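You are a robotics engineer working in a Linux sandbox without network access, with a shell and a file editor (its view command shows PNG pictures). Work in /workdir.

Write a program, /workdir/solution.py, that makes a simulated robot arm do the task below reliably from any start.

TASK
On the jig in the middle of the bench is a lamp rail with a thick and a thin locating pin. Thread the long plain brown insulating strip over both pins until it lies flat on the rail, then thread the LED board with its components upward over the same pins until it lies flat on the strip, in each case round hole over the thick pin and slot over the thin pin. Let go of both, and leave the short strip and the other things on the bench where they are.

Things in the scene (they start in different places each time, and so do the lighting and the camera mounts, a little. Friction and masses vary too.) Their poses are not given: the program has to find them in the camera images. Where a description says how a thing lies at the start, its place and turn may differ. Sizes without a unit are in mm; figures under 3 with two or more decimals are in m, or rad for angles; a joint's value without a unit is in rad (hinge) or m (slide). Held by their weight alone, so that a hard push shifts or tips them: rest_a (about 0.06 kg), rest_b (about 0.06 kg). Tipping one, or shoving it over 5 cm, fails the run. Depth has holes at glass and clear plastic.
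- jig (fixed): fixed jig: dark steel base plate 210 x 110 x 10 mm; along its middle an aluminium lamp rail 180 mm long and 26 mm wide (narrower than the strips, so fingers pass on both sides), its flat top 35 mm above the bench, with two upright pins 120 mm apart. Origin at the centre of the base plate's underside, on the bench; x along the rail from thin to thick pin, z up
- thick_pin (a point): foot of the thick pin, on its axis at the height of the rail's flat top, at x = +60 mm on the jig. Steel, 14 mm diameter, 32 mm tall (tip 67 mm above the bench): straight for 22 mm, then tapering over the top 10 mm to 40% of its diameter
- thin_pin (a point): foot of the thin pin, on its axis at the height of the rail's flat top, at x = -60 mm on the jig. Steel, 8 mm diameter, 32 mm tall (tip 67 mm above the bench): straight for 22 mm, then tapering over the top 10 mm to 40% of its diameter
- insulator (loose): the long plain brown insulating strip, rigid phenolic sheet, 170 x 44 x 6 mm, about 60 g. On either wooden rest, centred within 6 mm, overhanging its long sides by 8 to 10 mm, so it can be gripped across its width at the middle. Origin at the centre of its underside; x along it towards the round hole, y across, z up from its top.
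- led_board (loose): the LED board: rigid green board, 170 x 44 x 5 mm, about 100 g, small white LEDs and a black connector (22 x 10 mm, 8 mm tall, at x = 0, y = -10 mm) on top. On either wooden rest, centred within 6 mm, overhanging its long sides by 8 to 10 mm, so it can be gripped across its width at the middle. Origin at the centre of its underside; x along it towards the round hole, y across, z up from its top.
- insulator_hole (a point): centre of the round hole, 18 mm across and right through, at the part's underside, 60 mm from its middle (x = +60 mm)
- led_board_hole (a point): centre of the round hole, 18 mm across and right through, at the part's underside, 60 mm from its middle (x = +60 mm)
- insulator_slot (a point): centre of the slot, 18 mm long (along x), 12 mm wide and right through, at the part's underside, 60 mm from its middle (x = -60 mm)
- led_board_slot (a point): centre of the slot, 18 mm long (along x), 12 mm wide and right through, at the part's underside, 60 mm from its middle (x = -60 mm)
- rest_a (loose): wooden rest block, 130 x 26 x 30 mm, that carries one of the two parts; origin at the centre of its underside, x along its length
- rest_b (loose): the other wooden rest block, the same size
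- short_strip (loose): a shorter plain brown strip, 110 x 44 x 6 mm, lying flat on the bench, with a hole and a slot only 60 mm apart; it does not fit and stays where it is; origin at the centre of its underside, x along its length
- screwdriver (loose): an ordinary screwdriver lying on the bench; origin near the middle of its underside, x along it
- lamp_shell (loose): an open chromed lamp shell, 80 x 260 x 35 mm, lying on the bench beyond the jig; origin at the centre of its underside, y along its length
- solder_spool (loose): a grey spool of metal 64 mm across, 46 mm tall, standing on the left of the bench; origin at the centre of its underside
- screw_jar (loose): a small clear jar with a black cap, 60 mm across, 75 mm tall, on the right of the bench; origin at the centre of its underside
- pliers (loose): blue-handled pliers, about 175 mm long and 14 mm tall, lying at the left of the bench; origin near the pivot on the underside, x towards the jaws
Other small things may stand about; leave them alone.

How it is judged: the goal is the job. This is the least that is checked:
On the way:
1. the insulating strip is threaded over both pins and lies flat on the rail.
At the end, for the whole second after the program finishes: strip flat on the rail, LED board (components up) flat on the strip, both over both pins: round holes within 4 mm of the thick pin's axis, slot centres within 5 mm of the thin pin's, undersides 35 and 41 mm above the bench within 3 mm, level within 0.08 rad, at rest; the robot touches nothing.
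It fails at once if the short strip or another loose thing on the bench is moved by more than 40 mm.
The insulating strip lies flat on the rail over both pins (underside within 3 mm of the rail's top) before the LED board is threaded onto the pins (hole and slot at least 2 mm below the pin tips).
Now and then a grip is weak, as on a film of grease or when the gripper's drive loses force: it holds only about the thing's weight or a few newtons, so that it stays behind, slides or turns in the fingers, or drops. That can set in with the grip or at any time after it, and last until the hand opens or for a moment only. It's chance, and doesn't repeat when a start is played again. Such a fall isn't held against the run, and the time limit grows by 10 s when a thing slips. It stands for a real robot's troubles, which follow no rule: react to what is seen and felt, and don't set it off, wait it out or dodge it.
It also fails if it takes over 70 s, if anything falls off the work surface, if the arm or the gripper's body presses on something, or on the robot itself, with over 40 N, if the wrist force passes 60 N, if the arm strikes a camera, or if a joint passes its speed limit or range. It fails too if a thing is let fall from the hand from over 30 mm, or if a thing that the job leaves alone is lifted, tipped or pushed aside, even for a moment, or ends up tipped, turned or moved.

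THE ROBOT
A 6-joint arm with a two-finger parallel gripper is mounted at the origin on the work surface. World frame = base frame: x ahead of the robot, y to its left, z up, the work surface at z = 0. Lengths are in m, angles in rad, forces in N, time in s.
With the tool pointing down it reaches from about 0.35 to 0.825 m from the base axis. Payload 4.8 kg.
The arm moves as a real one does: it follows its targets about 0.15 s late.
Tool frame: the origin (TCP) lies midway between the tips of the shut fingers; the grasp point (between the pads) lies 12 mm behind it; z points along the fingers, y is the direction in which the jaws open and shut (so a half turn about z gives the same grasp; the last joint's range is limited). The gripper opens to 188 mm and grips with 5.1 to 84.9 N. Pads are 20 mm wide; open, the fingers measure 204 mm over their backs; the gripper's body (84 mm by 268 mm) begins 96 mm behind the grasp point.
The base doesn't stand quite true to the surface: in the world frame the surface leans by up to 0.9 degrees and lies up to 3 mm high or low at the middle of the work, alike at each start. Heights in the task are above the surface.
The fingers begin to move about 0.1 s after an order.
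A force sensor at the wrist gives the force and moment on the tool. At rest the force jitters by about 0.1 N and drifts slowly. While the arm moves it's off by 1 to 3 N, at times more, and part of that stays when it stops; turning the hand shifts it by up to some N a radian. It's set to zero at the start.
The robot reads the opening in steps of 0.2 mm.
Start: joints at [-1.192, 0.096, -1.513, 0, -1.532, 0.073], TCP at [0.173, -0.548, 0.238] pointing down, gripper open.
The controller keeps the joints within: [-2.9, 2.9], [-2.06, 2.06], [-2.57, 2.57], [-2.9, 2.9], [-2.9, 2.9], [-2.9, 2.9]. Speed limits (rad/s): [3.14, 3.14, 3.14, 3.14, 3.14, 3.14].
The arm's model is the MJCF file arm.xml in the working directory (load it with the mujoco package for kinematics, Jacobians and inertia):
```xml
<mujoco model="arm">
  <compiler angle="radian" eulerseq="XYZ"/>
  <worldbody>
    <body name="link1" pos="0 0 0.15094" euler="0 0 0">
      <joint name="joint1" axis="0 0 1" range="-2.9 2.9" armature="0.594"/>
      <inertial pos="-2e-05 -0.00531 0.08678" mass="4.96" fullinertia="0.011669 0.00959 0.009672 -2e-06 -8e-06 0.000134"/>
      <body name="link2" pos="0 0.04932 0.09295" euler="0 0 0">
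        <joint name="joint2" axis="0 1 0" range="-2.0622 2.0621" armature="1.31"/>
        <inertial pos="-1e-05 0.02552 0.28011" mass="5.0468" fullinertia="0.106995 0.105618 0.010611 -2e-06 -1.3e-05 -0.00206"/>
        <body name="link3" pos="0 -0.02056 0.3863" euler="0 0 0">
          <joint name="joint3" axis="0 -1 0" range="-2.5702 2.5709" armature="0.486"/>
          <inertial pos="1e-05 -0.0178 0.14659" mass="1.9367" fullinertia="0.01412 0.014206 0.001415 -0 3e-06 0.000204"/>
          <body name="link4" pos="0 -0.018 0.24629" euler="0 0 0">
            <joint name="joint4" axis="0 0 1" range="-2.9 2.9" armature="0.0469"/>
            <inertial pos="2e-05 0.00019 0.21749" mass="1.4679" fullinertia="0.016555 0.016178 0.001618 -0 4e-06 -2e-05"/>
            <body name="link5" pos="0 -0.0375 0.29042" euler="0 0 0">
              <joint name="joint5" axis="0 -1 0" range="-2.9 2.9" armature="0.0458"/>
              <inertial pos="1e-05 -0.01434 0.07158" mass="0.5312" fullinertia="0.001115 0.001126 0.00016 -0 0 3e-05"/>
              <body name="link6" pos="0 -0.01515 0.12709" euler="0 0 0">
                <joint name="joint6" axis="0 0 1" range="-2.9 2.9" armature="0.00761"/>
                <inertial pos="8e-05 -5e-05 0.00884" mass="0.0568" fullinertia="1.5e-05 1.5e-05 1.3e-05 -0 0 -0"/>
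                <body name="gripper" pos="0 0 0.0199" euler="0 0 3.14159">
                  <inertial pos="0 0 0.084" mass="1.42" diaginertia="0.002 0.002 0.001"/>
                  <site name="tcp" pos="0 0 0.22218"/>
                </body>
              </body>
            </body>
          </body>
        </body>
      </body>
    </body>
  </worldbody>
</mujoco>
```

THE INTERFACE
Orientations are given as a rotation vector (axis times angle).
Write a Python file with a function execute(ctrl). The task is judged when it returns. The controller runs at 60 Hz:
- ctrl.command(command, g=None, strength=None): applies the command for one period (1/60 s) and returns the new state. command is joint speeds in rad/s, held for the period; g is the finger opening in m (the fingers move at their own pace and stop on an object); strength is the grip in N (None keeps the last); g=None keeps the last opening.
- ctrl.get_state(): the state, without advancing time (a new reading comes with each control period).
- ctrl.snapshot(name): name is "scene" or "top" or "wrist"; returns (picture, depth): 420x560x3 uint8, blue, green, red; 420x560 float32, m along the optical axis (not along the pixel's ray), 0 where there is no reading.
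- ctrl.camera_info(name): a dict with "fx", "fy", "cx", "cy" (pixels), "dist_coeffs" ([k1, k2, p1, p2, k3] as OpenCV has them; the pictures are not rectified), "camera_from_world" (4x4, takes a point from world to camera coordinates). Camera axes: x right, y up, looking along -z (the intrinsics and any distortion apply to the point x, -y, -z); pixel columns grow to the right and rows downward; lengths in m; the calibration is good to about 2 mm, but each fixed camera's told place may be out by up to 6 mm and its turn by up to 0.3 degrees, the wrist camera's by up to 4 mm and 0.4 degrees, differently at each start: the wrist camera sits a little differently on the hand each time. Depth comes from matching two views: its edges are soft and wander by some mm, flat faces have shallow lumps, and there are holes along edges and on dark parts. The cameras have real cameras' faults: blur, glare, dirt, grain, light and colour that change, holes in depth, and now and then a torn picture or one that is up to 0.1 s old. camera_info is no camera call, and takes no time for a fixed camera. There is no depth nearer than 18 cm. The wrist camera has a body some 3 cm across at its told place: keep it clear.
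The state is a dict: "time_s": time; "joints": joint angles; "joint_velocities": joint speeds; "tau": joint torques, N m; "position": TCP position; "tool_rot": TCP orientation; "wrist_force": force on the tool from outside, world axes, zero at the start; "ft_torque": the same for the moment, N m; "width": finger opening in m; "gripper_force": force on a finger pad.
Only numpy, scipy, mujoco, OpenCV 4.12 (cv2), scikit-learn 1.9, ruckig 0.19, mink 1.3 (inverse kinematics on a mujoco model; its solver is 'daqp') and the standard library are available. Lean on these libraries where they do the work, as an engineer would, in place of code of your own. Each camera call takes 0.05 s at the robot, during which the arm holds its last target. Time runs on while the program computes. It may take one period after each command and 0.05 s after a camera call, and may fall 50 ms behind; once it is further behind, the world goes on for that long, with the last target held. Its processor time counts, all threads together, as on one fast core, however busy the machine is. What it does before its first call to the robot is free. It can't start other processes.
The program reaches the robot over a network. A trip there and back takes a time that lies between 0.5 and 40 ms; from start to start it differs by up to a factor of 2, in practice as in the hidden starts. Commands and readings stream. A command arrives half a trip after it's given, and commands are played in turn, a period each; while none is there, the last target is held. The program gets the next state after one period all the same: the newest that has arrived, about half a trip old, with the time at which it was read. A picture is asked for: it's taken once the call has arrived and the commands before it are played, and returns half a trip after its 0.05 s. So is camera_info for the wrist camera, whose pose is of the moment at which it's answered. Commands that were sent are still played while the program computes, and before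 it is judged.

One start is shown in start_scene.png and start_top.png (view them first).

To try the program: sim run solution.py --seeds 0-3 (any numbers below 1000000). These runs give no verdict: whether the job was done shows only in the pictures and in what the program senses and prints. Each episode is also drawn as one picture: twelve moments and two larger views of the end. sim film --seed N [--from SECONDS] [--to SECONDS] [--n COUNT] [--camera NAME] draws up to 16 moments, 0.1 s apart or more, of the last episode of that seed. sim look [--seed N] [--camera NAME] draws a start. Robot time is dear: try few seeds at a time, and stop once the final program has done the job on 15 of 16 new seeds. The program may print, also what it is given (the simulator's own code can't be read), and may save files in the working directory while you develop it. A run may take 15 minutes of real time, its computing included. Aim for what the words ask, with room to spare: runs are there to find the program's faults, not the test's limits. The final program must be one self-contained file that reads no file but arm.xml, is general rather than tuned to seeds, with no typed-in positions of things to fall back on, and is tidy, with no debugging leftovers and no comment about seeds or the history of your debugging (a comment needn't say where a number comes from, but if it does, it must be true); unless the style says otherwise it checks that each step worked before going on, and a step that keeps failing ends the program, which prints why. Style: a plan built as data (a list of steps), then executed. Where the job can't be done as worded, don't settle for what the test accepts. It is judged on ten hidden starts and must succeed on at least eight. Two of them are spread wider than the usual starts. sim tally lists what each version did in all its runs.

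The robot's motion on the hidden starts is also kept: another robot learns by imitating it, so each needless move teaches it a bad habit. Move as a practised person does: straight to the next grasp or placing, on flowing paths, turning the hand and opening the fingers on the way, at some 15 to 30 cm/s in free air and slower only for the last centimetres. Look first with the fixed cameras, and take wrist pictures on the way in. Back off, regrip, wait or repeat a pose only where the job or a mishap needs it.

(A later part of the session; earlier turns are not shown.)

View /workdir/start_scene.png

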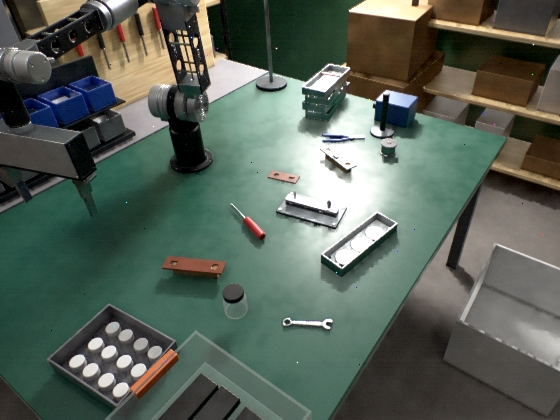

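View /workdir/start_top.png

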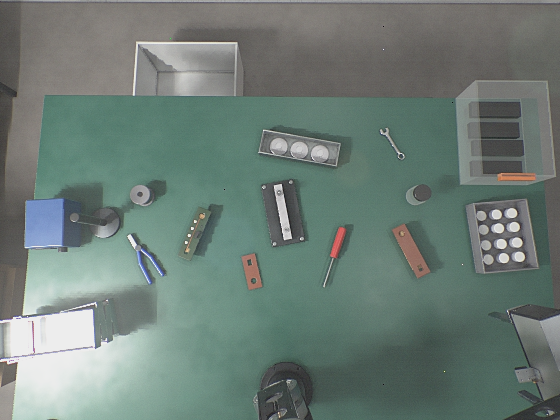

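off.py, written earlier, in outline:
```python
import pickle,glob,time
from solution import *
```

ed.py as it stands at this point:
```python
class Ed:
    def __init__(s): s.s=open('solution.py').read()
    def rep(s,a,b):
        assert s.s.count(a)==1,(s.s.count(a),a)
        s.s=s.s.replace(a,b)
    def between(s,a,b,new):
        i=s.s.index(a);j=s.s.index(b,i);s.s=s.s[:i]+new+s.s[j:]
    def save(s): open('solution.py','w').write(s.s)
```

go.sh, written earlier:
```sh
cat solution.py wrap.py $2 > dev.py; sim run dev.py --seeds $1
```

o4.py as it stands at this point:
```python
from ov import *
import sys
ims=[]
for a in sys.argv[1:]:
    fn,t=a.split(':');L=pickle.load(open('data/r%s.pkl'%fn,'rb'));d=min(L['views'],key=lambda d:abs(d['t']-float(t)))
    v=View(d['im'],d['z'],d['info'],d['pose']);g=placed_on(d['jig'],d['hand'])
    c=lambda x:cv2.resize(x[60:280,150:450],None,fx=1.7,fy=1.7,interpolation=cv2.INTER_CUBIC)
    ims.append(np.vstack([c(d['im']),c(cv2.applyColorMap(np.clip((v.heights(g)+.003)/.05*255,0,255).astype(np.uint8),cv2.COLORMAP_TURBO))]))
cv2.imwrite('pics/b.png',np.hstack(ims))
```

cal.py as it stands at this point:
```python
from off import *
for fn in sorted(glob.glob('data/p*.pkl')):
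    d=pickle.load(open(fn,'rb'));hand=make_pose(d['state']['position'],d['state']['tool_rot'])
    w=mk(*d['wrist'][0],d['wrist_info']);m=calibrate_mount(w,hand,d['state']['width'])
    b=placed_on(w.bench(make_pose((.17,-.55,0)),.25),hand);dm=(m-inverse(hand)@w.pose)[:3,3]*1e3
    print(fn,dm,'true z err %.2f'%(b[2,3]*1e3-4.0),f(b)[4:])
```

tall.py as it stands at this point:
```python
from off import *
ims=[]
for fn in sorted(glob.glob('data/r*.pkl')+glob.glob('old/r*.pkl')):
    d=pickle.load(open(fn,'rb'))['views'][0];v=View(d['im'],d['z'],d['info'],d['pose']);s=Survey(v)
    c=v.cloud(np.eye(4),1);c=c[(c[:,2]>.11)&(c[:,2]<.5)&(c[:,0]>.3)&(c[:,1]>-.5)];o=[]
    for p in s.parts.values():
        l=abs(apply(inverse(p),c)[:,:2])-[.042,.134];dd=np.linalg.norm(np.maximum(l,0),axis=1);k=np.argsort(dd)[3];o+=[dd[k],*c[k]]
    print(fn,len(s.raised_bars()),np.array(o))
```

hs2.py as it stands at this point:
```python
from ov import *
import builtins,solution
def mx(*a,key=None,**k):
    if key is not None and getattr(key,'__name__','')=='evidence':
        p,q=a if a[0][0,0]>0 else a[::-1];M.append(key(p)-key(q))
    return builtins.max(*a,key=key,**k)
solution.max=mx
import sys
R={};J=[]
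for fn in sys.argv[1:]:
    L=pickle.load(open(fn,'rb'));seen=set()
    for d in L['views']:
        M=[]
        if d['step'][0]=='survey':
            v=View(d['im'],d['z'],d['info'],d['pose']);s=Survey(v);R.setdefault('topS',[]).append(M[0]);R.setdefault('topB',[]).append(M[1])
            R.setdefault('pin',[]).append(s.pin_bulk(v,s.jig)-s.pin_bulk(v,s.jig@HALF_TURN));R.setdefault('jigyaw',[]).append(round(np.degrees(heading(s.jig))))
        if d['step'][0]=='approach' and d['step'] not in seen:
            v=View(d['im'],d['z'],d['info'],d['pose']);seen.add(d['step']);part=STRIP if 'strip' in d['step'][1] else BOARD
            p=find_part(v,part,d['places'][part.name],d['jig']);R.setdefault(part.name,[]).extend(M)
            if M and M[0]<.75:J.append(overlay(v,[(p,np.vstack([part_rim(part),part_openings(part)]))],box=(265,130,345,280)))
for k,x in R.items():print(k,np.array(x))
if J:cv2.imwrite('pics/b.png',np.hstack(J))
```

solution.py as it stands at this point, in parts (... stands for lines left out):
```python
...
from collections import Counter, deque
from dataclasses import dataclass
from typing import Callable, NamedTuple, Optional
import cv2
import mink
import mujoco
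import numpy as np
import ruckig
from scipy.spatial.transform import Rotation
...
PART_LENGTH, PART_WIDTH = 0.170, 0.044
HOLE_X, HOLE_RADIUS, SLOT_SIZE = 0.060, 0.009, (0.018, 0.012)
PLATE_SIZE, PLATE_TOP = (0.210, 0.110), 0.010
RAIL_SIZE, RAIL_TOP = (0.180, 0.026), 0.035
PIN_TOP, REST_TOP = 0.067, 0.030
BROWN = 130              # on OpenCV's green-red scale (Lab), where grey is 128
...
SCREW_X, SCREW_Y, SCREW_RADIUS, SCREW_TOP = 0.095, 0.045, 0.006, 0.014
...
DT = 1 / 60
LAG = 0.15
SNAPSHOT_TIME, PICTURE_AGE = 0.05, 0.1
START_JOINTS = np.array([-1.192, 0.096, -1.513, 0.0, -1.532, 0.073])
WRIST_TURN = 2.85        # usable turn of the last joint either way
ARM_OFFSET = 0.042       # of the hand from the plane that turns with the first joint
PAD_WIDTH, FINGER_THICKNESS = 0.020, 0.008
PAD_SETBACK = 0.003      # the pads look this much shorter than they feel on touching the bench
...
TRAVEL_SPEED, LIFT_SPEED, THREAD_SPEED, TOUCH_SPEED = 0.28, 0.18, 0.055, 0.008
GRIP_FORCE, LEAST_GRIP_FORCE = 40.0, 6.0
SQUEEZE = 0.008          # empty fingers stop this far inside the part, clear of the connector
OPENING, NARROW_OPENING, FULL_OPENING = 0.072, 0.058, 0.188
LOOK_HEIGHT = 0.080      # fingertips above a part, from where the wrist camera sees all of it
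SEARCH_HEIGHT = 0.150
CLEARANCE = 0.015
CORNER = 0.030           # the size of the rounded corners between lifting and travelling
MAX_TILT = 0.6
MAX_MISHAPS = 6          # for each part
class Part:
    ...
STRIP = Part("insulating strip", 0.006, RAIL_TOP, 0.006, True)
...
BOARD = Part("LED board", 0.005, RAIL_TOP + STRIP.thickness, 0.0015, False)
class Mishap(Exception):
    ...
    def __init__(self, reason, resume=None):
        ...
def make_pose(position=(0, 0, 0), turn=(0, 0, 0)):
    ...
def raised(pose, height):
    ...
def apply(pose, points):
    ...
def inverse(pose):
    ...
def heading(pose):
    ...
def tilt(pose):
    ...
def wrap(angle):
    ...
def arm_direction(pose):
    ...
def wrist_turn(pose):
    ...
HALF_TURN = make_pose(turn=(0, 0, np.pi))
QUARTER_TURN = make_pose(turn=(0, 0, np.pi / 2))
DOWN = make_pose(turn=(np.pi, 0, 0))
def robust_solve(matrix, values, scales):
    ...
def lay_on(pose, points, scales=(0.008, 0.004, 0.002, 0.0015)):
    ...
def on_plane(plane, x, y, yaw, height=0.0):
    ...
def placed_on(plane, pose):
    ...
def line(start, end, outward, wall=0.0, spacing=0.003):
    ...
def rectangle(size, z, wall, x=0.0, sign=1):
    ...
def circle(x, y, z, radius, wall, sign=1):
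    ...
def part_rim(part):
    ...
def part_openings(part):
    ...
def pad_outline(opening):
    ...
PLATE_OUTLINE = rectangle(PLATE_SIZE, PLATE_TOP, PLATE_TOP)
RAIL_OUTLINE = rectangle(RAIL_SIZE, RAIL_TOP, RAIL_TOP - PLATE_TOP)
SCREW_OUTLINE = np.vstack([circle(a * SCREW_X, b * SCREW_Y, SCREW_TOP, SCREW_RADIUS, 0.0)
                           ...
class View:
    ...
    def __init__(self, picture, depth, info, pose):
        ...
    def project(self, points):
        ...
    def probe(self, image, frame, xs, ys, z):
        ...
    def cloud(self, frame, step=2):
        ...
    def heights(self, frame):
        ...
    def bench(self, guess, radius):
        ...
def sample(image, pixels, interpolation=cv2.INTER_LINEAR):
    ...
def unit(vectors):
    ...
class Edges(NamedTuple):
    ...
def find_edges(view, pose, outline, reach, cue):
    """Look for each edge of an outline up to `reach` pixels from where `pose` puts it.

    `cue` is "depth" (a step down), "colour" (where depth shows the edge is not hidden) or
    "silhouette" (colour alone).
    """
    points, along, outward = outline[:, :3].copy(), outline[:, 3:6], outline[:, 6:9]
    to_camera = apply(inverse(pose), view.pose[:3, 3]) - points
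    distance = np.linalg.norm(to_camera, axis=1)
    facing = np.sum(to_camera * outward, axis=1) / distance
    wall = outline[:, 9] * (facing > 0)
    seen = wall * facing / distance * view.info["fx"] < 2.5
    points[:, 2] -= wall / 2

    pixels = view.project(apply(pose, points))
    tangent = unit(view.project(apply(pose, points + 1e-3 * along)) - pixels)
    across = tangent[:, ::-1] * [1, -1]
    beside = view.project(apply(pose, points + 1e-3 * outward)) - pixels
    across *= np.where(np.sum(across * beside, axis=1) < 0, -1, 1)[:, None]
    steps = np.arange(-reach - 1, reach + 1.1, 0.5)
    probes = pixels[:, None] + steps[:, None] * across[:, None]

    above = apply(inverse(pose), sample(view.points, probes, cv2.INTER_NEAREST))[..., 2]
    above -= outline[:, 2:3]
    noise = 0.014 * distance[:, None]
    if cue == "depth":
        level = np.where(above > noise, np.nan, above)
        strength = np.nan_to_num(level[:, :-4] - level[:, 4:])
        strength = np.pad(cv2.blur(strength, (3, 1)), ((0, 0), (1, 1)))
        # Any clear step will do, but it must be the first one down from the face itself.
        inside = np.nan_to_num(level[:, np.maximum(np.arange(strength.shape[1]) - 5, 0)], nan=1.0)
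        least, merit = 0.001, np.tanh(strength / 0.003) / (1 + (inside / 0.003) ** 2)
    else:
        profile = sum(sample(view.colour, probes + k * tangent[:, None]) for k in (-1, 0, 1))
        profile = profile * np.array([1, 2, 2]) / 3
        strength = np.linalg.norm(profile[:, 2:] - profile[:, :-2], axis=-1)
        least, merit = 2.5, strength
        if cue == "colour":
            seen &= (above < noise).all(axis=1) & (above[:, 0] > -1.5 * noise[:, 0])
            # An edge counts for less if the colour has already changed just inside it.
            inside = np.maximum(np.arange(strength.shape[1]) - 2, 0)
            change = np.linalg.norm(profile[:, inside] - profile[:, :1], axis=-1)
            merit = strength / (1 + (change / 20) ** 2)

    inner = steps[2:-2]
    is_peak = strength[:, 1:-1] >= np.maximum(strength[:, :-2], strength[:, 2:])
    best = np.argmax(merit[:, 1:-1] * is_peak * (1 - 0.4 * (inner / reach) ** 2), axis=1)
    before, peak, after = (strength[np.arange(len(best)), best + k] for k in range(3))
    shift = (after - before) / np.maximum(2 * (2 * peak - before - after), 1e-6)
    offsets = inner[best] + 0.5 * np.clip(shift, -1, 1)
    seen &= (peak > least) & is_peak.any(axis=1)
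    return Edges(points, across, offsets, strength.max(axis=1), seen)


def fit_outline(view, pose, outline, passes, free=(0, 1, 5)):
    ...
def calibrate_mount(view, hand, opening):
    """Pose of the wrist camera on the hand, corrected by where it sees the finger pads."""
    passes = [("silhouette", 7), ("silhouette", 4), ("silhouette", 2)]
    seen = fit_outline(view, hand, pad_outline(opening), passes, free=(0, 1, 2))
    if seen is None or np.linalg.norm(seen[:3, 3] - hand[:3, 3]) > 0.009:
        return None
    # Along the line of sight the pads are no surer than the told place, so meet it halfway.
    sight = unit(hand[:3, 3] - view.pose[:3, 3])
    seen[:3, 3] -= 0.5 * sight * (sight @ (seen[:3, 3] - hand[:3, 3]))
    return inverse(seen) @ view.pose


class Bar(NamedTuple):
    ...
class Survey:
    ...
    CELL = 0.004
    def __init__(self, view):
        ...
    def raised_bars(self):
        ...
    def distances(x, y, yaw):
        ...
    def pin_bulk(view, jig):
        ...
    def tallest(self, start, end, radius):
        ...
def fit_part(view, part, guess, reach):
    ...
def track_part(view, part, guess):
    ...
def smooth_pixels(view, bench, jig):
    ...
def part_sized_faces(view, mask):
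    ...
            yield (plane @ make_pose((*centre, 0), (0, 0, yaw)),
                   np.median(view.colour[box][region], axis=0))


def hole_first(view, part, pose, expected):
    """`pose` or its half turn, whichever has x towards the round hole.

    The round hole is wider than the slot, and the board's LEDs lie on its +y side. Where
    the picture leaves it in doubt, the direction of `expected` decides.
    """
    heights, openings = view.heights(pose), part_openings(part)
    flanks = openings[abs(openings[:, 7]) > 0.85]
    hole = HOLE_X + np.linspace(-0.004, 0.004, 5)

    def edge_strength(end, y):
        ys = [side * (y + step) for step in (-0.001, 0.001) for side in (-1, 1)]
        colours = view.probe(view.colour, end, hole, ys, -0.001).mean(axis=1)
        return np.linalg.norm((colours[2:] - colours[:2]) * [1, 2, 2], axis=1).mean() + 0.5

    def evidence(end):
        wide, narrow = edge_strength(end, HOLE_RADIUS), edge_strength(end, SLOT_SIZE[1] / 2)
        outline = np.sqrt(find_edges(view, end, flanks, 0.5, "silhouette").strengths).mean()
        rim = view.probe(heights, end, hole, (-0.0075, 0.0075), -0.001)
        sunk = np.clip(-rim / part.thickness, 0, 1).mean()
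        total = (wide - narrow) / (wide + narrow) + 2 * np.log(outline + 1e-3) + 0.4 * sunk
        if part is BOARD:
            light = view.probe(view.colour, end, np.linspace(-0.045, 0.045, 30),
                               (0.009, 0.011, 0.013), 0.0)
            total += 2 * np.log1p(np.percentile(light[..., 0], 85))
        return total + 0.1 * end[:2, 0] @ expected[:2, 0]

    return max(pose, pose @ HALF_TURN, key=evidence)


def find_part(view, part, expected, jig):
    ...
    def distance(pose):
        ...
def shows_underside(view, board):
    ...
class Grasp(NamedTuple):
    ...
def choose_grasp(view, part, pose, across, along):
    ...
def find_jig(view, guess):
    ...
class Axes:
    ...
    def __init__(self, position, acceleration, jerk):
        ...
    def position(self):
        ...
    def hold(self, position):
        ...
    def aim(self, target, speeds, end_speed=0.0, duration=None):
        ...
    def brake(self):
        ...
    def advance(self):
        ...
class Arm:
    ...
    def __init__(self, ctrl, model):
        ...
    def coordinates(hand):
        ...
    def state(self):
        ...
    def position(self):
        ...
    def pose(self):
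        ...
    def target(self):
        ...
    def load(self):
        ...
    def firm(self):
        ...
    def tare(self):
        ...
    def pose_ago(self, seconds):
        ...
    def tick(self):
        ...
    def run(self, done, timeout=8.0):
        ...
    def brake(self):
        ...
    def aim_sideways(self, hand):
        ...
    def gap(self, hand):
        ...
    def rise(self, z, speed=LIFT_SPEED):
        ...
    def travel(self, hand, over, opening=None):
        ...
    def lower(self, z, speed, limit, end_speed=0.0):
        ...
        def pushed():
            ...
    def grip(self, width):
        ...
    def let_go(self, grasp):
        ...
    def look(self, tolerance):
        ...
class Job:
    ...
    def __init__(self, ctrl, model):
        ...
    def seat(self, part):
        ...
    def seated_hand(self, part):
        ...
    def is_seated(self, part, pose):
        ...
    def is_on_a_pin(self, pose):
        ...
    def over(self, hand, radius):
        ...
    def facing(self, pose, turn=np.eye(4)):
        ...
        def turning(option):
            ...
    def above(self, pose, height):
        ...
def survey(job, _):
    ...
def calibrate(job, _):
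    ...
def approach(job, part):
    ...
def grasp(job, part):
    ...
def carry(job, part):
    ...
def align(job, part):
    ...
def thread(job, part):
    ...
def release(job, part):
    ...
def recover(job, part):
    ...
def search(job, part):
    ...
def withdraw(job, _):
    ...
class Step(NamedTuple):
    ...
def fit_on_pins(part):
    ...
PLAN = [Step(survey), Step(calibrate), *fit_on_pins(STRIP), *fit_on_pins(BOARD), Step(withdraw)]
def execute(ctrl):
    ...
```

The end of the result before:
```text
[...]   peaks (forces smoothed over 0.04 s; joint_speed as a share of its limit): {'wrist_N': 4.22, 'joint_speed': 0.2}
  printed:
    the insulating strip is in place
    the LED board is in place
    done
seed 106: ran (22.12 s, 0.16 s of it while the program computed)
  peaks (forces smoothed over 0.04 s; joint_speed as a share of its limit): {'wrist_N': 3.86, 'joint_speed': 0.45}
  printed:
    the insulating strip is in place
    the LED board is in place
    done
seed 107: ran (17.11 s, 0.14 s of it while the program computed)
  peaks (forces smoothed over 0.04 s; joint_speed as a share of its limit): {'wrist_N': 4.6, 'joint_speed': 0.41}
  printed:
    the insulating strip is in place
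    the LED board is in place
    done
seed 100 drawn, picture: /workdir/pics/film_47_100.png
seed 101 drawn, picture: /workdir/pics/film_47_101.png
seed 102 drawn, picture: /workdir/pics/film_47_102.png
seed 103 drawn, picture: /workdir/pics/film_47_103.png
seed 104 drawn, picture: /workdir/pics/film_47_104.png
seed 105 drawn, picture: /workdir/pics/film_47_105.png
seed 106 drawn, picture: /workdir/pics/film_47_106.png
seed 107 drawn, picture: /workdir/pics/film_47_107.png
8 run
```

```bash
cd /workdir; sim run solution.py --seeds 108-115 | grep -v drawn; python - <<'E'
import cv2,glob,numpy as np
T=[]
for s in range(100,116):
    im=cv2.imread(glob.glob('pics/film_*_%d.png'%s)[0]);a=cv2.resize(im[790:1000,250:390],None,fx=1.4,fy=1.4);b=cv2.resize(im[790:1030,700:1080],(300,294));x=np.hstack([a,b]);cv2.putText(x,str(s),(3,18),0,.6,(0,255,255));T.append(x)
cv2.imwrite('pics/b.png',np.vstack([np.hstack(T[i:i+4]) for i in range(0,16,4)]))
E
```

View /workdir/pics/b.png

```text
seed 108: ran (17.52 s, 0.15 s of it while the program computed)
  peaks (forces smoothed over 0.04 s; joint_speed as a share of its limit): {'wrist_N': 4.12, 'joint_speed': 0.43}
  printed:
    the insulating strip is in place
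    the LED board is in place
    done
seed 109: ran (20.28 s, 0.16 s of it while the program computed)
  peaks (forces smoothed over 0.04 s; joint_speed as a share of its limit): {'wrist_N': 4.02, 'joint_speed': 0.29}
  printed:
    the insulating strip is in place
    the LED board is in place
    done
seed 110: ran (24.71 s, 0.15 s of it while the program computed)
  peaks (forces smoothed over 0.04 s; joint_speed as a share of its limit): {'wrist_N': 4.32, 'joint_speed': 0.27}
  printed:
    the insulating strip is in place
    13.8 s, carry: the part slipped out of the fingers
    16.4 s, carry: the grip on the LED board went weak
    16.4 s, recover: the part slipped out of the fingers
    the LED board is in place
    done
seed 111: ran (18.67 s, 0.15 s of it while the program computed)
  peaks (forces smoothed over 0.04 s; joint_speed as a share of its limit): {'wrist_N': 4.11, 'joint_speed': 0.22}
  printed:
    the insulating strip is in place
    the LED board is in place
    done
seed 112: ran (18.35 s, 0.12 s of it while the program computed)
  peaks (forces smoothed over 0.04 s; joint_speed as a share of its limit): {'wrist_N': 4.37, 'joint_speed': 0.45}
  printed:
    the insulating strip is in place
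    the LED board is in place
    done
seed 113: ran (17.48 s, 0.13 s of it while the program computed)
  peaks (forces smoothed over 0.04 s; joint_speed as a share of its limit): {'wrist_N': 3.83, 'joint_speed': 0.19}
  printed:
    the insulating strip is in place
    the LED board is in place
    done
seed 114: ran (22.17 s, 0.16 s of it while the program computed)
  peaks (forces smoothed over 0.04 s; joint_speed as a share of its limit): {'wrist_N': 3.77, 'joint_speed': 0.45}
  printed:
    the insulating strip is in place
    the LED board is in place
    done
seed 115: ran (16.87 s, 0.15 s of it while the program computed)
  peaks (forces smoothed over 0.04 s; joint_speed as a share of its limit): {'wrist_N': 3.66, 'joint_speed': 0.33}
  printed:
    the insulating strip is in place
    the LED board is in place
    done
8 run
```

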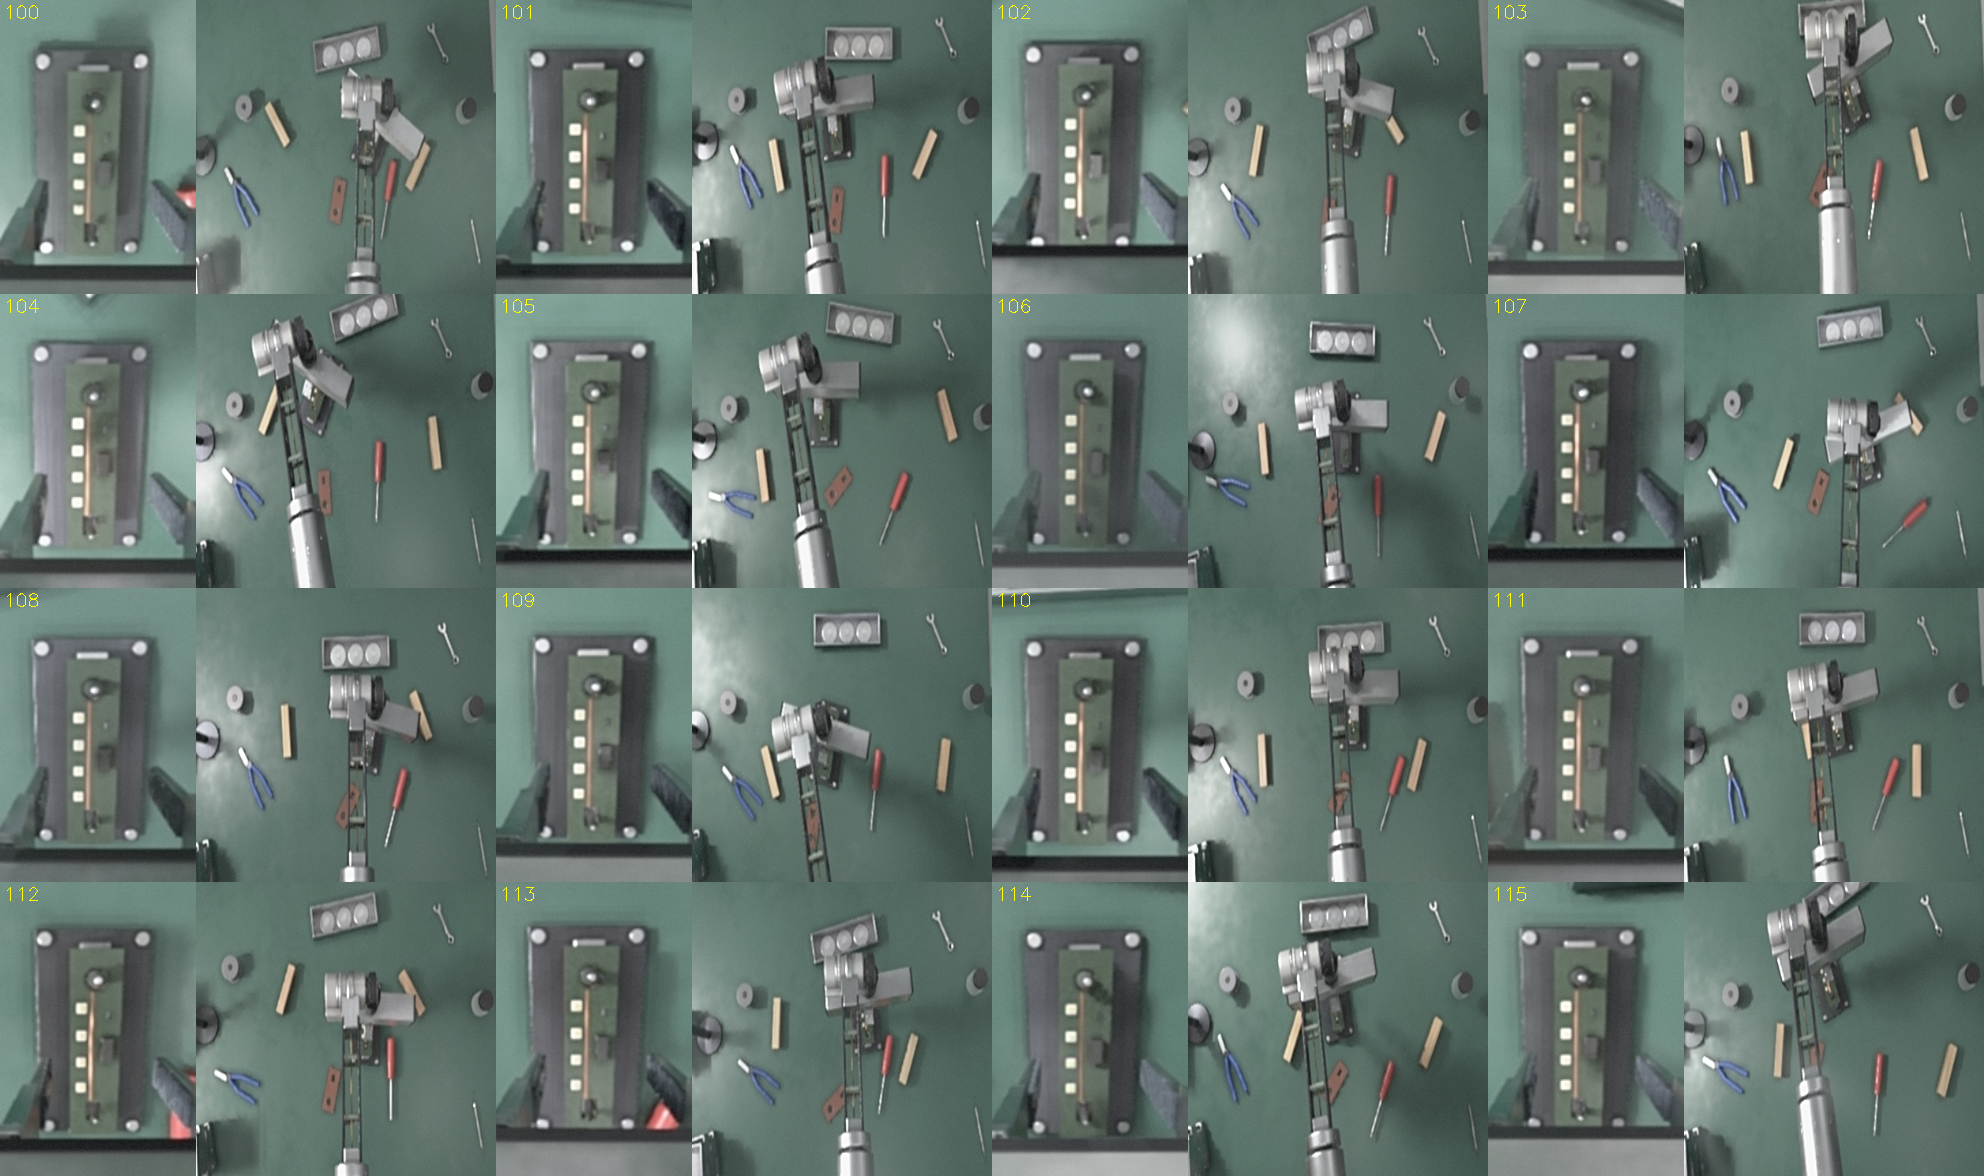

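```bash
cd /workdir; sim film --seed 110 --from 12.8 --to 19 --n 12 --camera wrist; sim film --seed 106 --n 16 --camera top; sim tally | tail -20
```

```text
picture: /workdir/pics/part_0_110.png
picture: /workdir/pics/part_1_106.png
version 1, probe.py: 6 runs, on seeds 0-5; peak wrist force 0 N, highest fall 0 mm, largest shift of a thing to be left alone 0 mm
version 2, probe2.py: 2 runs, on seeds 0-1; peak wrist force 4 N, highest fall 0 mm, largest shift of a thing to be left alone 0 mm
version 3, t.py: 1 runs, on seeds 0; peak wrist force 6 N, highest fall 0 mm, largest shift of a thing to be left alone 0 mm
version 4, dev.py: 4 runs, on seeds 0-3; peak wrist force 7 N, highest fall 0 mm, largest shift of a thing to be left alone 0 mm
version 5, dev.py: 4 runs, on seeds 0,2,6-7; peak wrist force 4 N, highest fall 0 mm, largest shift of a thing to be left alone 0 mm
version 6, dev.py: 4 runs, on seeds 8-11; peak wrist force 17 N, highest fall 62 mm, largest shift of a thing to be left alone 80 mm
version 7, dev.py: 4 runs, on seeds 8-9,12-13; peak wrist force 17 N, highest fall 62 mm, largest shift of a thing to be left alone 16 mm
version 8, dev.py: 2 runs, on seeds 11,13; peak wrist force 4 N, highest fall 0 mm, largest shift of a thing to be left alone 0 mm
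version 9, dev.py: 8 runs, on seeds 20-27; peak wrist force 4 N, highest fall 0 mm, largest shift of a thing to be left alone 1 mm
version 10, dev.py: 4 runs, on seeds 28-31; peak wrist force 4 N, highest fall 31 mm, largest shift of a thing to be left alone 0 mm
version 11, solution.py as it stands: 16 runs, on seeds 100-115; peak wrist force 5 N, highest fall 0 mm, largest shift of a thing to be left alone 0 mm
```

View /workdir/pics/part_0_110.png

View /workdir/pics/part_1_106.png

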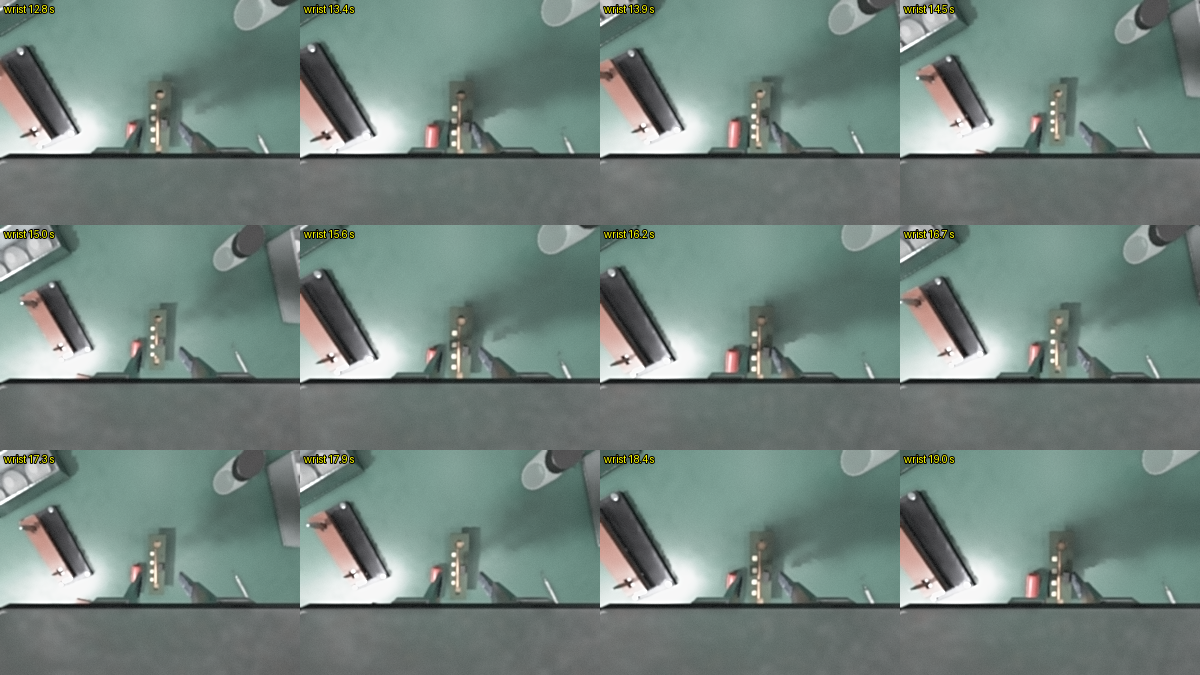

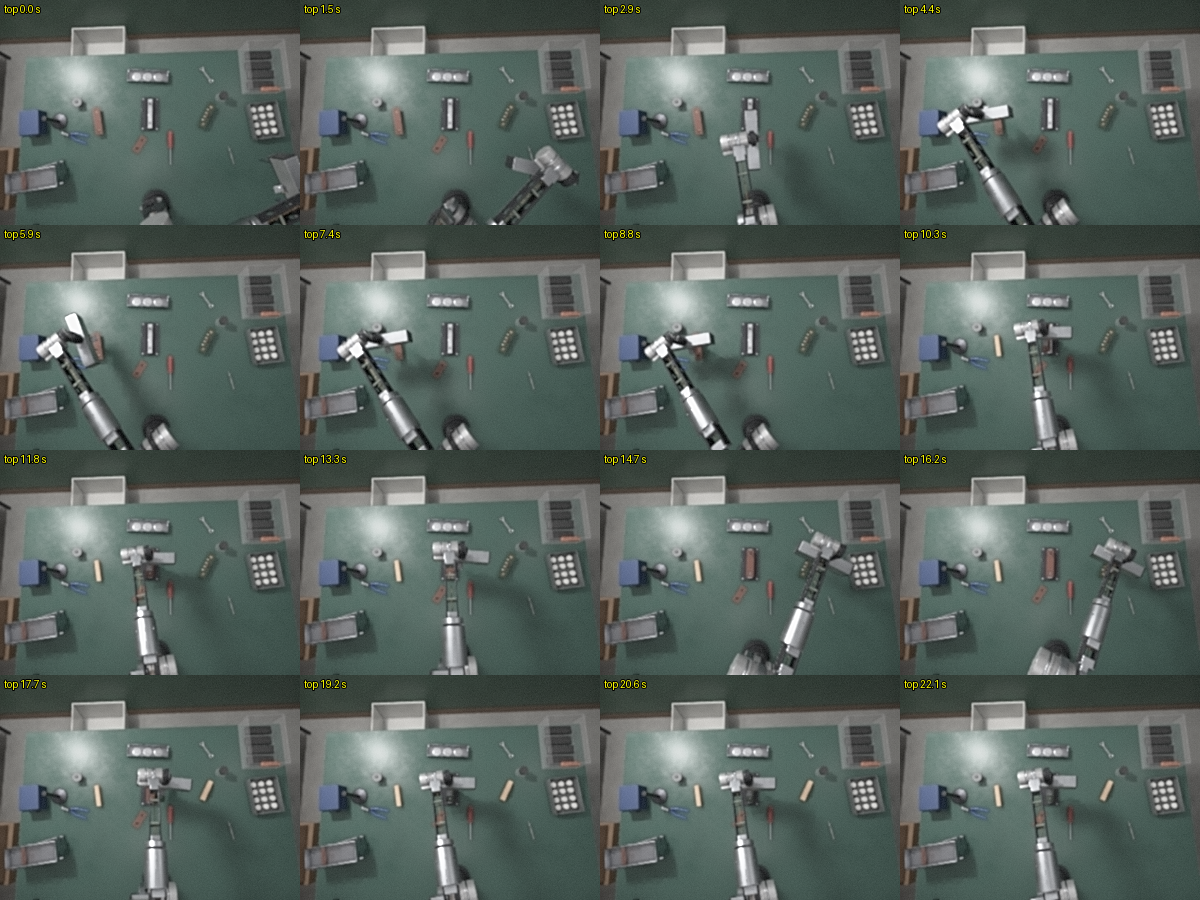

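```bash
cd /workdir; mv data/r*.pkl old/; cat > only.py <<'E'

PLAN=PLAN[:1]
E
sh go.sh 104,106,109,114 only.py | grep -E "seed.*ran|pkl"; ls data/r*; python hs2.py data/r*.pkl
```

```text
seed 104: ran (1.49 s, 0.13 s of it while the program computed)
    data/r3561.pkl
seed 106: ran (1.47 s, 0.12 s of it while the program computed)
    data/r3563.pkl
seed 109: ran (1.49 s, 0.13 s of it while the program computed)
    data/r3564.pkl
seed 114: ran (1.48 s, 0.13 s of it while the program computed)
    data/r3566.pkl
data/r3561.pkl
data/r3563.pkl
data/r3564.pkl
data/r3566.pkl
topS [ 0.57 -0.23  0.07 -0.  ]
topB [2.19 2.58 1.86 2.21]
pin [0.36 0.42 0.34 0.4 ]
jigyaw [-26  -3 -12  14]
```

```bash
cd /workdir; cat > hs3.py <<'E'
from off import *
V={}
for fn in sorted(glob.glob('data/p*.pkl')):
    d=pickle.load(open(fn,'rb'));V[fn]=mk(*d['top'][1],d['top_info'])
for fn in sorted(glob.glob('old/r*.pkl'))+sorted(glob.glob('data/r*.pkl')):
    d=pickle.load(open(fn,'rb'))['views'][0];V[round(float(d['pose'][0,3]),5)]=View(d['im'],d['z'],d['info'],d['pose'])
R=[];ims=[]
for v in V.values():
    p=Survey(v).parts[STRIP];p=p if p[0,0]>0 else p@HALF_TURN;r=[];H=v.heights(p);o=part_openings(STRIP)
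    body=np.median(v.probe(v.colour,p,(-.076,-.06,-.04,.04,.06,.076),(-.016,.016),0).reshape(-1,3),0)
    for end in(p,p@HALF_TURN):
        xs=.06+np.linspace(-.004,.004,5);P=lambda ys,xs=xs:v.probe(v.colour,end,xs,ys,-.001)
        es=lambda y:np.linalg.norm((P([-y-.001,y+.001]).mean(1)-P([-y+.001,y-.001]).mean(1))*[1,2,2],axis=1).mean()+.5
        w,n=es(.009),es(.006)
        rim,mid=(np.linalg.norm(P(ys)-body,axis=-1).mean() for ys in((-.0075,.0075),(-.003,0,.003)))
        ra,ma=((body[1]-P(ys)[...,1]).mean() for ys in((-.0075,.0075),(-.003,0,.003)))
        r.append([(w-n)/(w+n),2*np.log(np.sqrt(find_edges(v,end,o[abs(o[:,7])>.85],.5,'silhouette').strengths).mean()),np.clip(-v.probe(H,end,xs,(-.0075,.0075),-.001)/.006,0,1).mean(),min(rim/(mid+3),1),ra/(abs(ma)+2)])
    R.append(np.subtract(*r))
R=np.array(R);print(len(R),R[-4:],R.mean(0)/R.std(0),R.min(0),sep='\n')
for w in([1,1,.4,0,0],[1,1,0,0,0],[1,1,0,1,0],[1,1,.2,2,0],[1,1,0,1,1],[.5,1,0,0,2]):x=R@w;print(w,x.mean()/x.std(),np.sort(x)[:4],x.mean())
E
python hs3.py
```

```text
31
[[-0.03  0.14  0.65  0.19  0.14]
 [-0.67  0.19  0.15 -0.25  0.21]
 [-0.24  0.27 -0.29 -0.28  0.2 ]
 [-0.13  0.28 -0.78  0.42  0.3 ]]
[0.79 1.39 0.25 0.81 2.31]
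[-0.67 -0.05 -0.78 -0.28  0.02]
[1, 1, 0.4, 0, 0] 1.1754359721512084 [-0.43 -0.17 -0.09 -0.05] 0.3750457481738171
[1, 1, 0, 0, 0] 1.427312225978109 [-0.49  0.02  0.04  0.11] 0.33716080604408205
[1, 1, 0, 1, 0] 1.288269652158407 [-0.74 -0.26  0.05  0.13] 0.5234364184868062
[1, 1, 0.2, 2, 0] 1.152763999460031 [-0.96 -0.59 -0.07  0.03] 0.7286545019943979
[1, 1, 0, 1, 1] 1.7530653375230163 [-0.52 -0.05  0.16  0.29] 0.7521367416974148
[0.5, 1, 0, 0, 2] 2.841322240252042 [0.19 0.26 0.28 0.4 ] 0.6919005593056684
```

```bash
cd /workdir; cp solution.py old/solution_v11.py; python - <<'E'
from ed import Ed
e=Ed()
e.between("        rim = view.probe(heights, end","        return total + 0.1",'''        total = 0.5 * (wide - narrow) / (wide + narrow) + 2 * np.log(outline + 1e-3)
        if part.brown:
            body, rim, middle = (view.probe(view.colour, end, hole, (-y, y), -0.001)[..., 1].mean()
                                 for y in (0.016, 0.0075, 0.002))
            total += 2 * np.clip((body - rim) / (abs(body - middle) + 2), 0, 1)
        else:
            light = view.probe(view.colour, end, np.linspace(-0.045, 0.045, 30),
                               (0.009, 0.011, 0.013), 0.0)
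            total += 2 * np.log1p(np.percentile(light[..., 0], 85))
''')
e.rep("    heights, openings = view.heights(pose), part_openings(part)\n","    openings = part_openings(part)\n")
e.rep('''    The round hole is wider than the slot, and the board's LEDs lie on its +y side. Where
    the picture leaves it in doubt, the direction of `expected` decides.''','''    The round hole is wider than the slot, which shows in its edges and in how far the strip's
    brown reaches; the board's LEDs lie on its +y side. Where the picture leaves it in doubt,
    the direction of `expected` decides.''')
e.save()
E
sed -i 's/^for k,x in R.items():print(k,np.array(x))/for k,x in R.items():print(k,len(x),np.sort(x)[:6],np.mean(x))/' hs2.py; python hs2.py data/r*.pkl old/r*.pkl
cat > hs4.py <<'E'
exec(open('hs2.py').read().split('import sys')[0])
o=[]
for fn in sorted(glob.glob('old/r*.pkl')):
    for d in pickle.load(open(fn,'rb'))['views']:
        if d['step'][0] in('search','approach') and 'strip' in d['step'][1] and d['t']>5:
            M=[];find_part(View(d['im'],d['z'],d['info'],d['pose']),STRIP,d['places'][STRIP.name],d['jig']);o+=M
print(np.sort(o))
E
python hs4.py
```

```text
topS 30 [0.29 0.46 0.46 0.62 0.62 0.7 ] 0.8753925476732385
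topB 30 [1.05 1.05 1.37 1.38 1.39 1.41] 1.7001258544837428
pin 30 [0.22 0.22 0.22 0.28 0.28 0.28] 0.36879808
jigyaw 30 [-33 -33 -33 -32 -29 -28] -8.6
insulating strip 26 [0.83 0.99 1.05 1.08 1.14 1.23] 1.3968636296125374
LED board 24 [1.67 1.72 1.85 2.02 2.03 2.09] 2.351692339907279
[0.69 0.84 0.85 0.94 1.17 1.19 1.19 1.22 1.24 1.24 1.24 1.24 1.25 1.26 1.3  1.31 1.31 1.31 1.31 1.31 1.32 1.32 1.33 1.33 1.34 1.35 1.35 1.36 1.37 1.37 1.38 1.39 1.39
 1.39 1.41 1.41 1.44 1.44 1.44 1.45 1.45 1.45 1.51 1.51 1.54 1.55 1.56 1.58 1.6  1.61 1.63 1.63 1.64 1.64 1.65 1.7 ]
```

```bash
cd /workdir; sim run solution.py --seeds 200-215 | grep -v -e drawn -e printed: -e "is in place"; sim tally | tail -1; python - <<'E'
import cv2,glob,numpy as np
T=[]
for s in range(200,216):
    im=cv2.imread(glob.glob('pics/film_*_%d.png'%s)[0]);a=cv2.resize(im[790:1000,250:390],None,fx=1.4,fy=1.4);b=cv2.resize(im[790:1030,700:1080],(300,294));x=np.hstack([a,b]);cv2.putText(x,str(s),(3,18),0,.6,(0,255,255));T.append(x)
cv2.imwrite('pics/b.png',np.vstack([np.hstack(T[i:i+4]) for i in range(0,16,4)]))
E
```

View /workdir/pics/b.png

```text
seed 200: ran (22.06 s, 0.14 s of it while the program computed)
  peaks (forces smoothed over 0.04 s; joint_speed as a share of its limit): {'wrist_N': 3.89, 'joint_speed': 0.24}
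    6.0 s, carry: the grip on the insulating strip went weak
    6.1 s, recover: the part slipped out of the fingers
    done
seed 201: ran (19.17 s, 0.14 s of it while the program computed)
  peaks (forces smoothed over 0.04 s; joint_speed as a share of its limit): {'wrist_N': 3.86, 'joint_speed': 0.29}
    done
seed 202: ran (18.44 s, 0.14 s of it while the program computed)
  peaks (forces smoothed over 0.04 s; joint_speed as a share of its limit): {'wrist_N': 4.6, 'joint_speed': 0.32}
    done
seed 203: ran (19.21 s, 0.14 s of it while the program computed)
  peaks (forces smoothed over 0.04 s; joint_speed as a share of its limit): {'wrist_N': 4.01, 'joint_speed': 0.27}
    done
seed 204: ran (19.03 s, 0.13 s of it while the program computed)
  peaks (forces smoothed over 0.04 s; joint_speed as a share of its limit): {'wrist_N': 4.05, 'joint_speed': 0.27}
    done
seed 205: ran (18.67 s, 0.13 s of it while the program computed)
  peaks (forces smoothed over 0.04 s; joint_speed as a share of its limit): {'wrist_N': 3.53, 'joint_speed': 0.48}
    done
seed 206: ran (16.62 s, 0.15 s of it while the program computed)
  peaks (forces smoothed over 0.04 s; joint_speed as a share of its limit): {'wrist_N': 4.55, 'joint_speed': 0.53}
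    done
seed 207: ran (17.08 s, 0.13 s of it while the program computed)
  peaks (forces smoothed over 0.04 s; joint_speed as a share of its limit): {'wrist_N': 3.85, 'joint_speed': 0.17}
    done
seed 208: ran (16.75 s, 0.13 s of it while the program computed)
  peaks (forces smoothed over 0.04 s; joint_speed as a share of its limit): {'wrist_N': 3.62, 'joint_speed': 0.3}
    done
seed 209: ran (17.77 s, 0.12 s of it while the program computed)
  peaks (forces smoothed over 0.04 s; joint_speed as a share of its limit): {'wrist_N': 3.5, 'joint_speed': 0.38}
    done
seed 210: ran (16.8 s, 0.15 s of it while the program computed)
  peaks (forces smoothed over 0.04 s; joint_speed as a share of its limit): {'wrist_N': 4.86, 'joint_speed': 0.2}
    done
seed 211: ran (18.59 s, 0.12 s of it while the program computed)
  peaks (forces smoothed over 0.04 s; joint_speed as a share of its limit): {'wrist_N': 3.72, 'joint_speed': 0.3}
    done
seed 212: ran (17.78 s, 0.13 s of it while the program computed)
  peaks (forces smoothed over 0.04 s; joint_speed as a share of its limit): {'wrist_N': 3.87, 'joint_speed': 0.19}
    done
seed 213: ran (19.62 s, 0.13 s of it while the program computed)
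  peaks (forces smoothed over 0.04 s; joint_speed as a share of its limit): {'wrist_N': 4.15, 'joint_speed': 0.31}
    done
seed 214: ran (18.2 s, 0.15 s of it while the program computed)
  peaks (forces smoothed over 0.04 s; joint_speed as a share of its limit): {'wrist_N': 3.44, 'joint_speed': 0.36}
    done
seed 215: ran (18.15 s, 0.13 s of it while the program computed)
  peaks (forces smoothed over 0.04 s; joint_speed as a share of its limit): {'wrist_N': 3.75, 'joint_speed': 0.26}
    done
16 run
version 13, solution.py as it stands: 16 runs, on seeds 200-215; peak wrist force 5 N, highest fall 0 mm, largest shift of a thing to be left alone 0 mm
```

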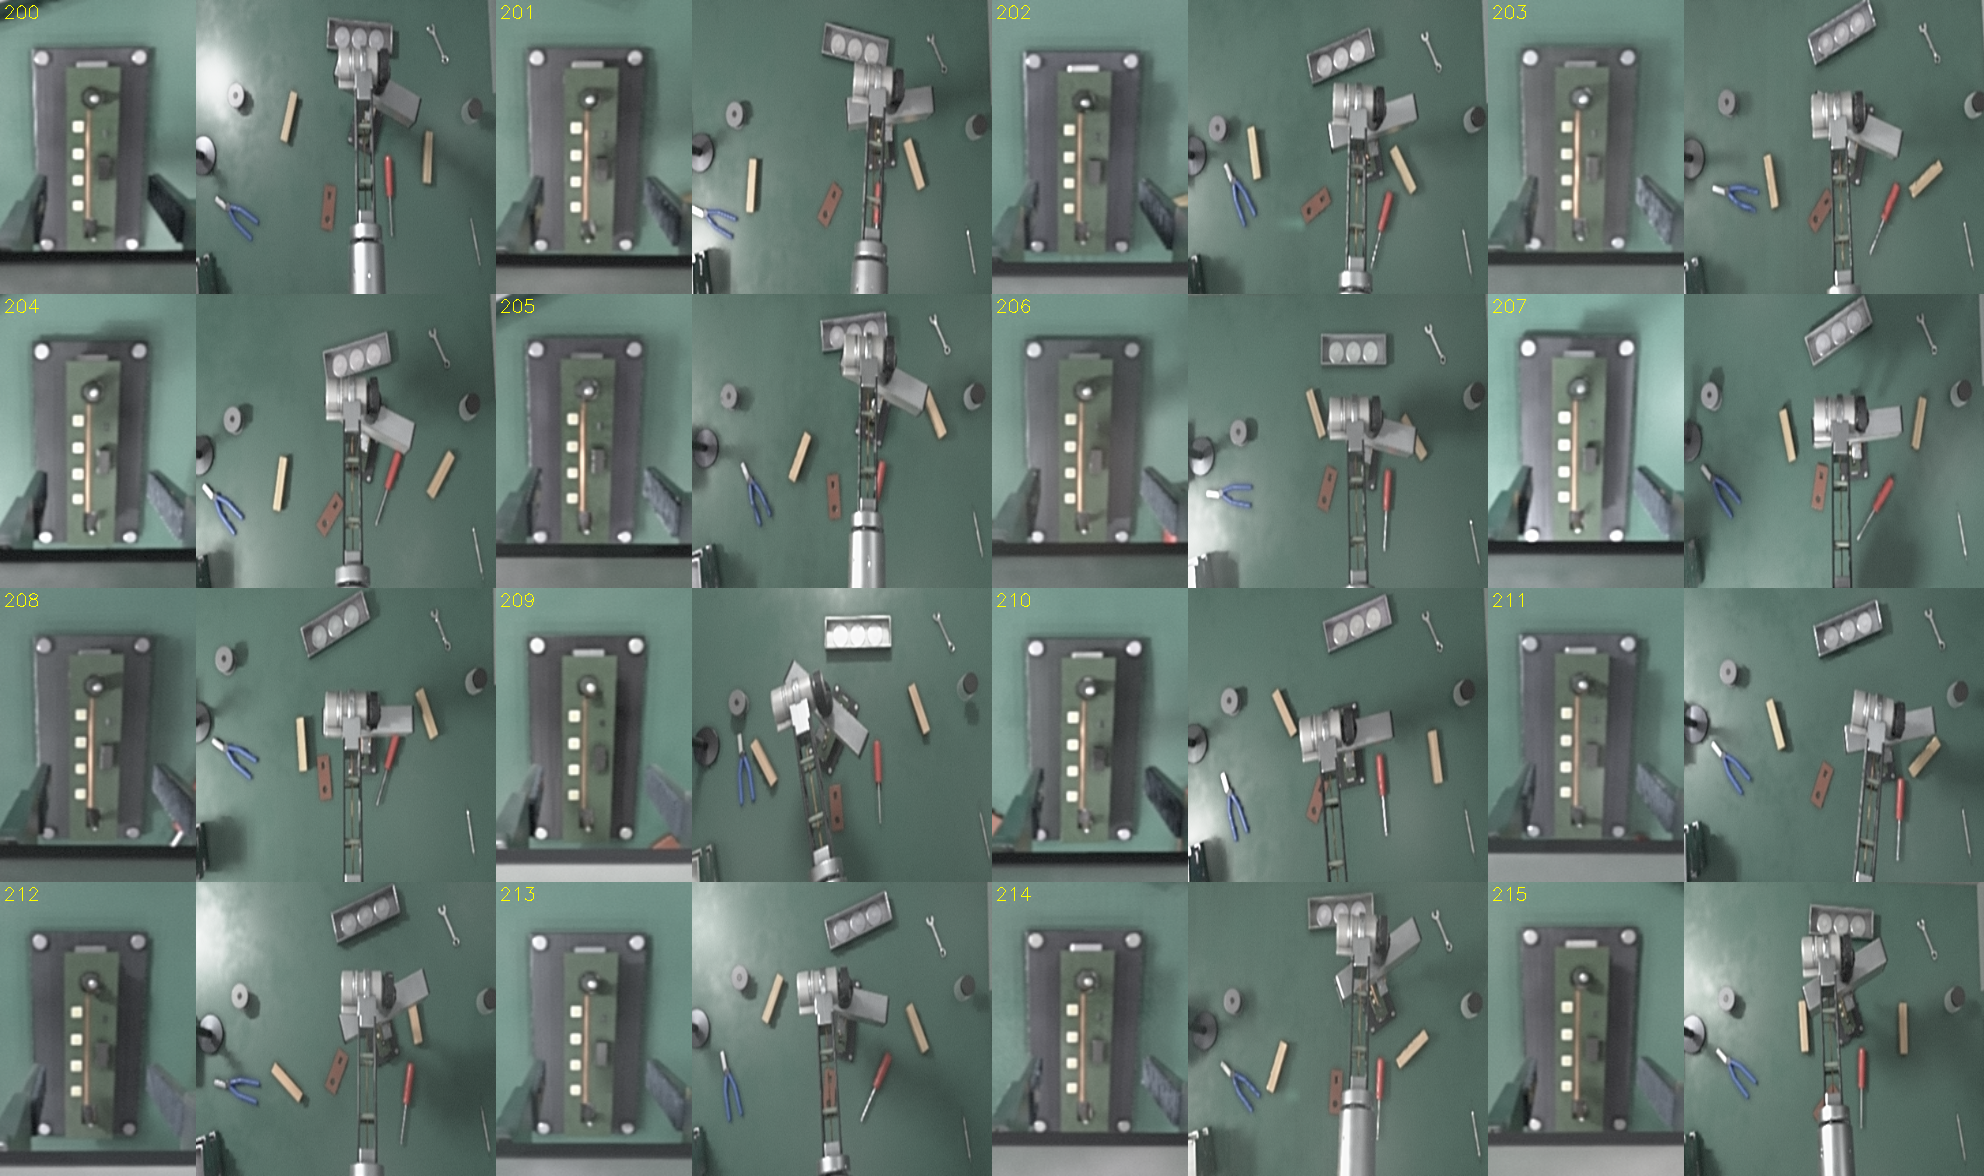

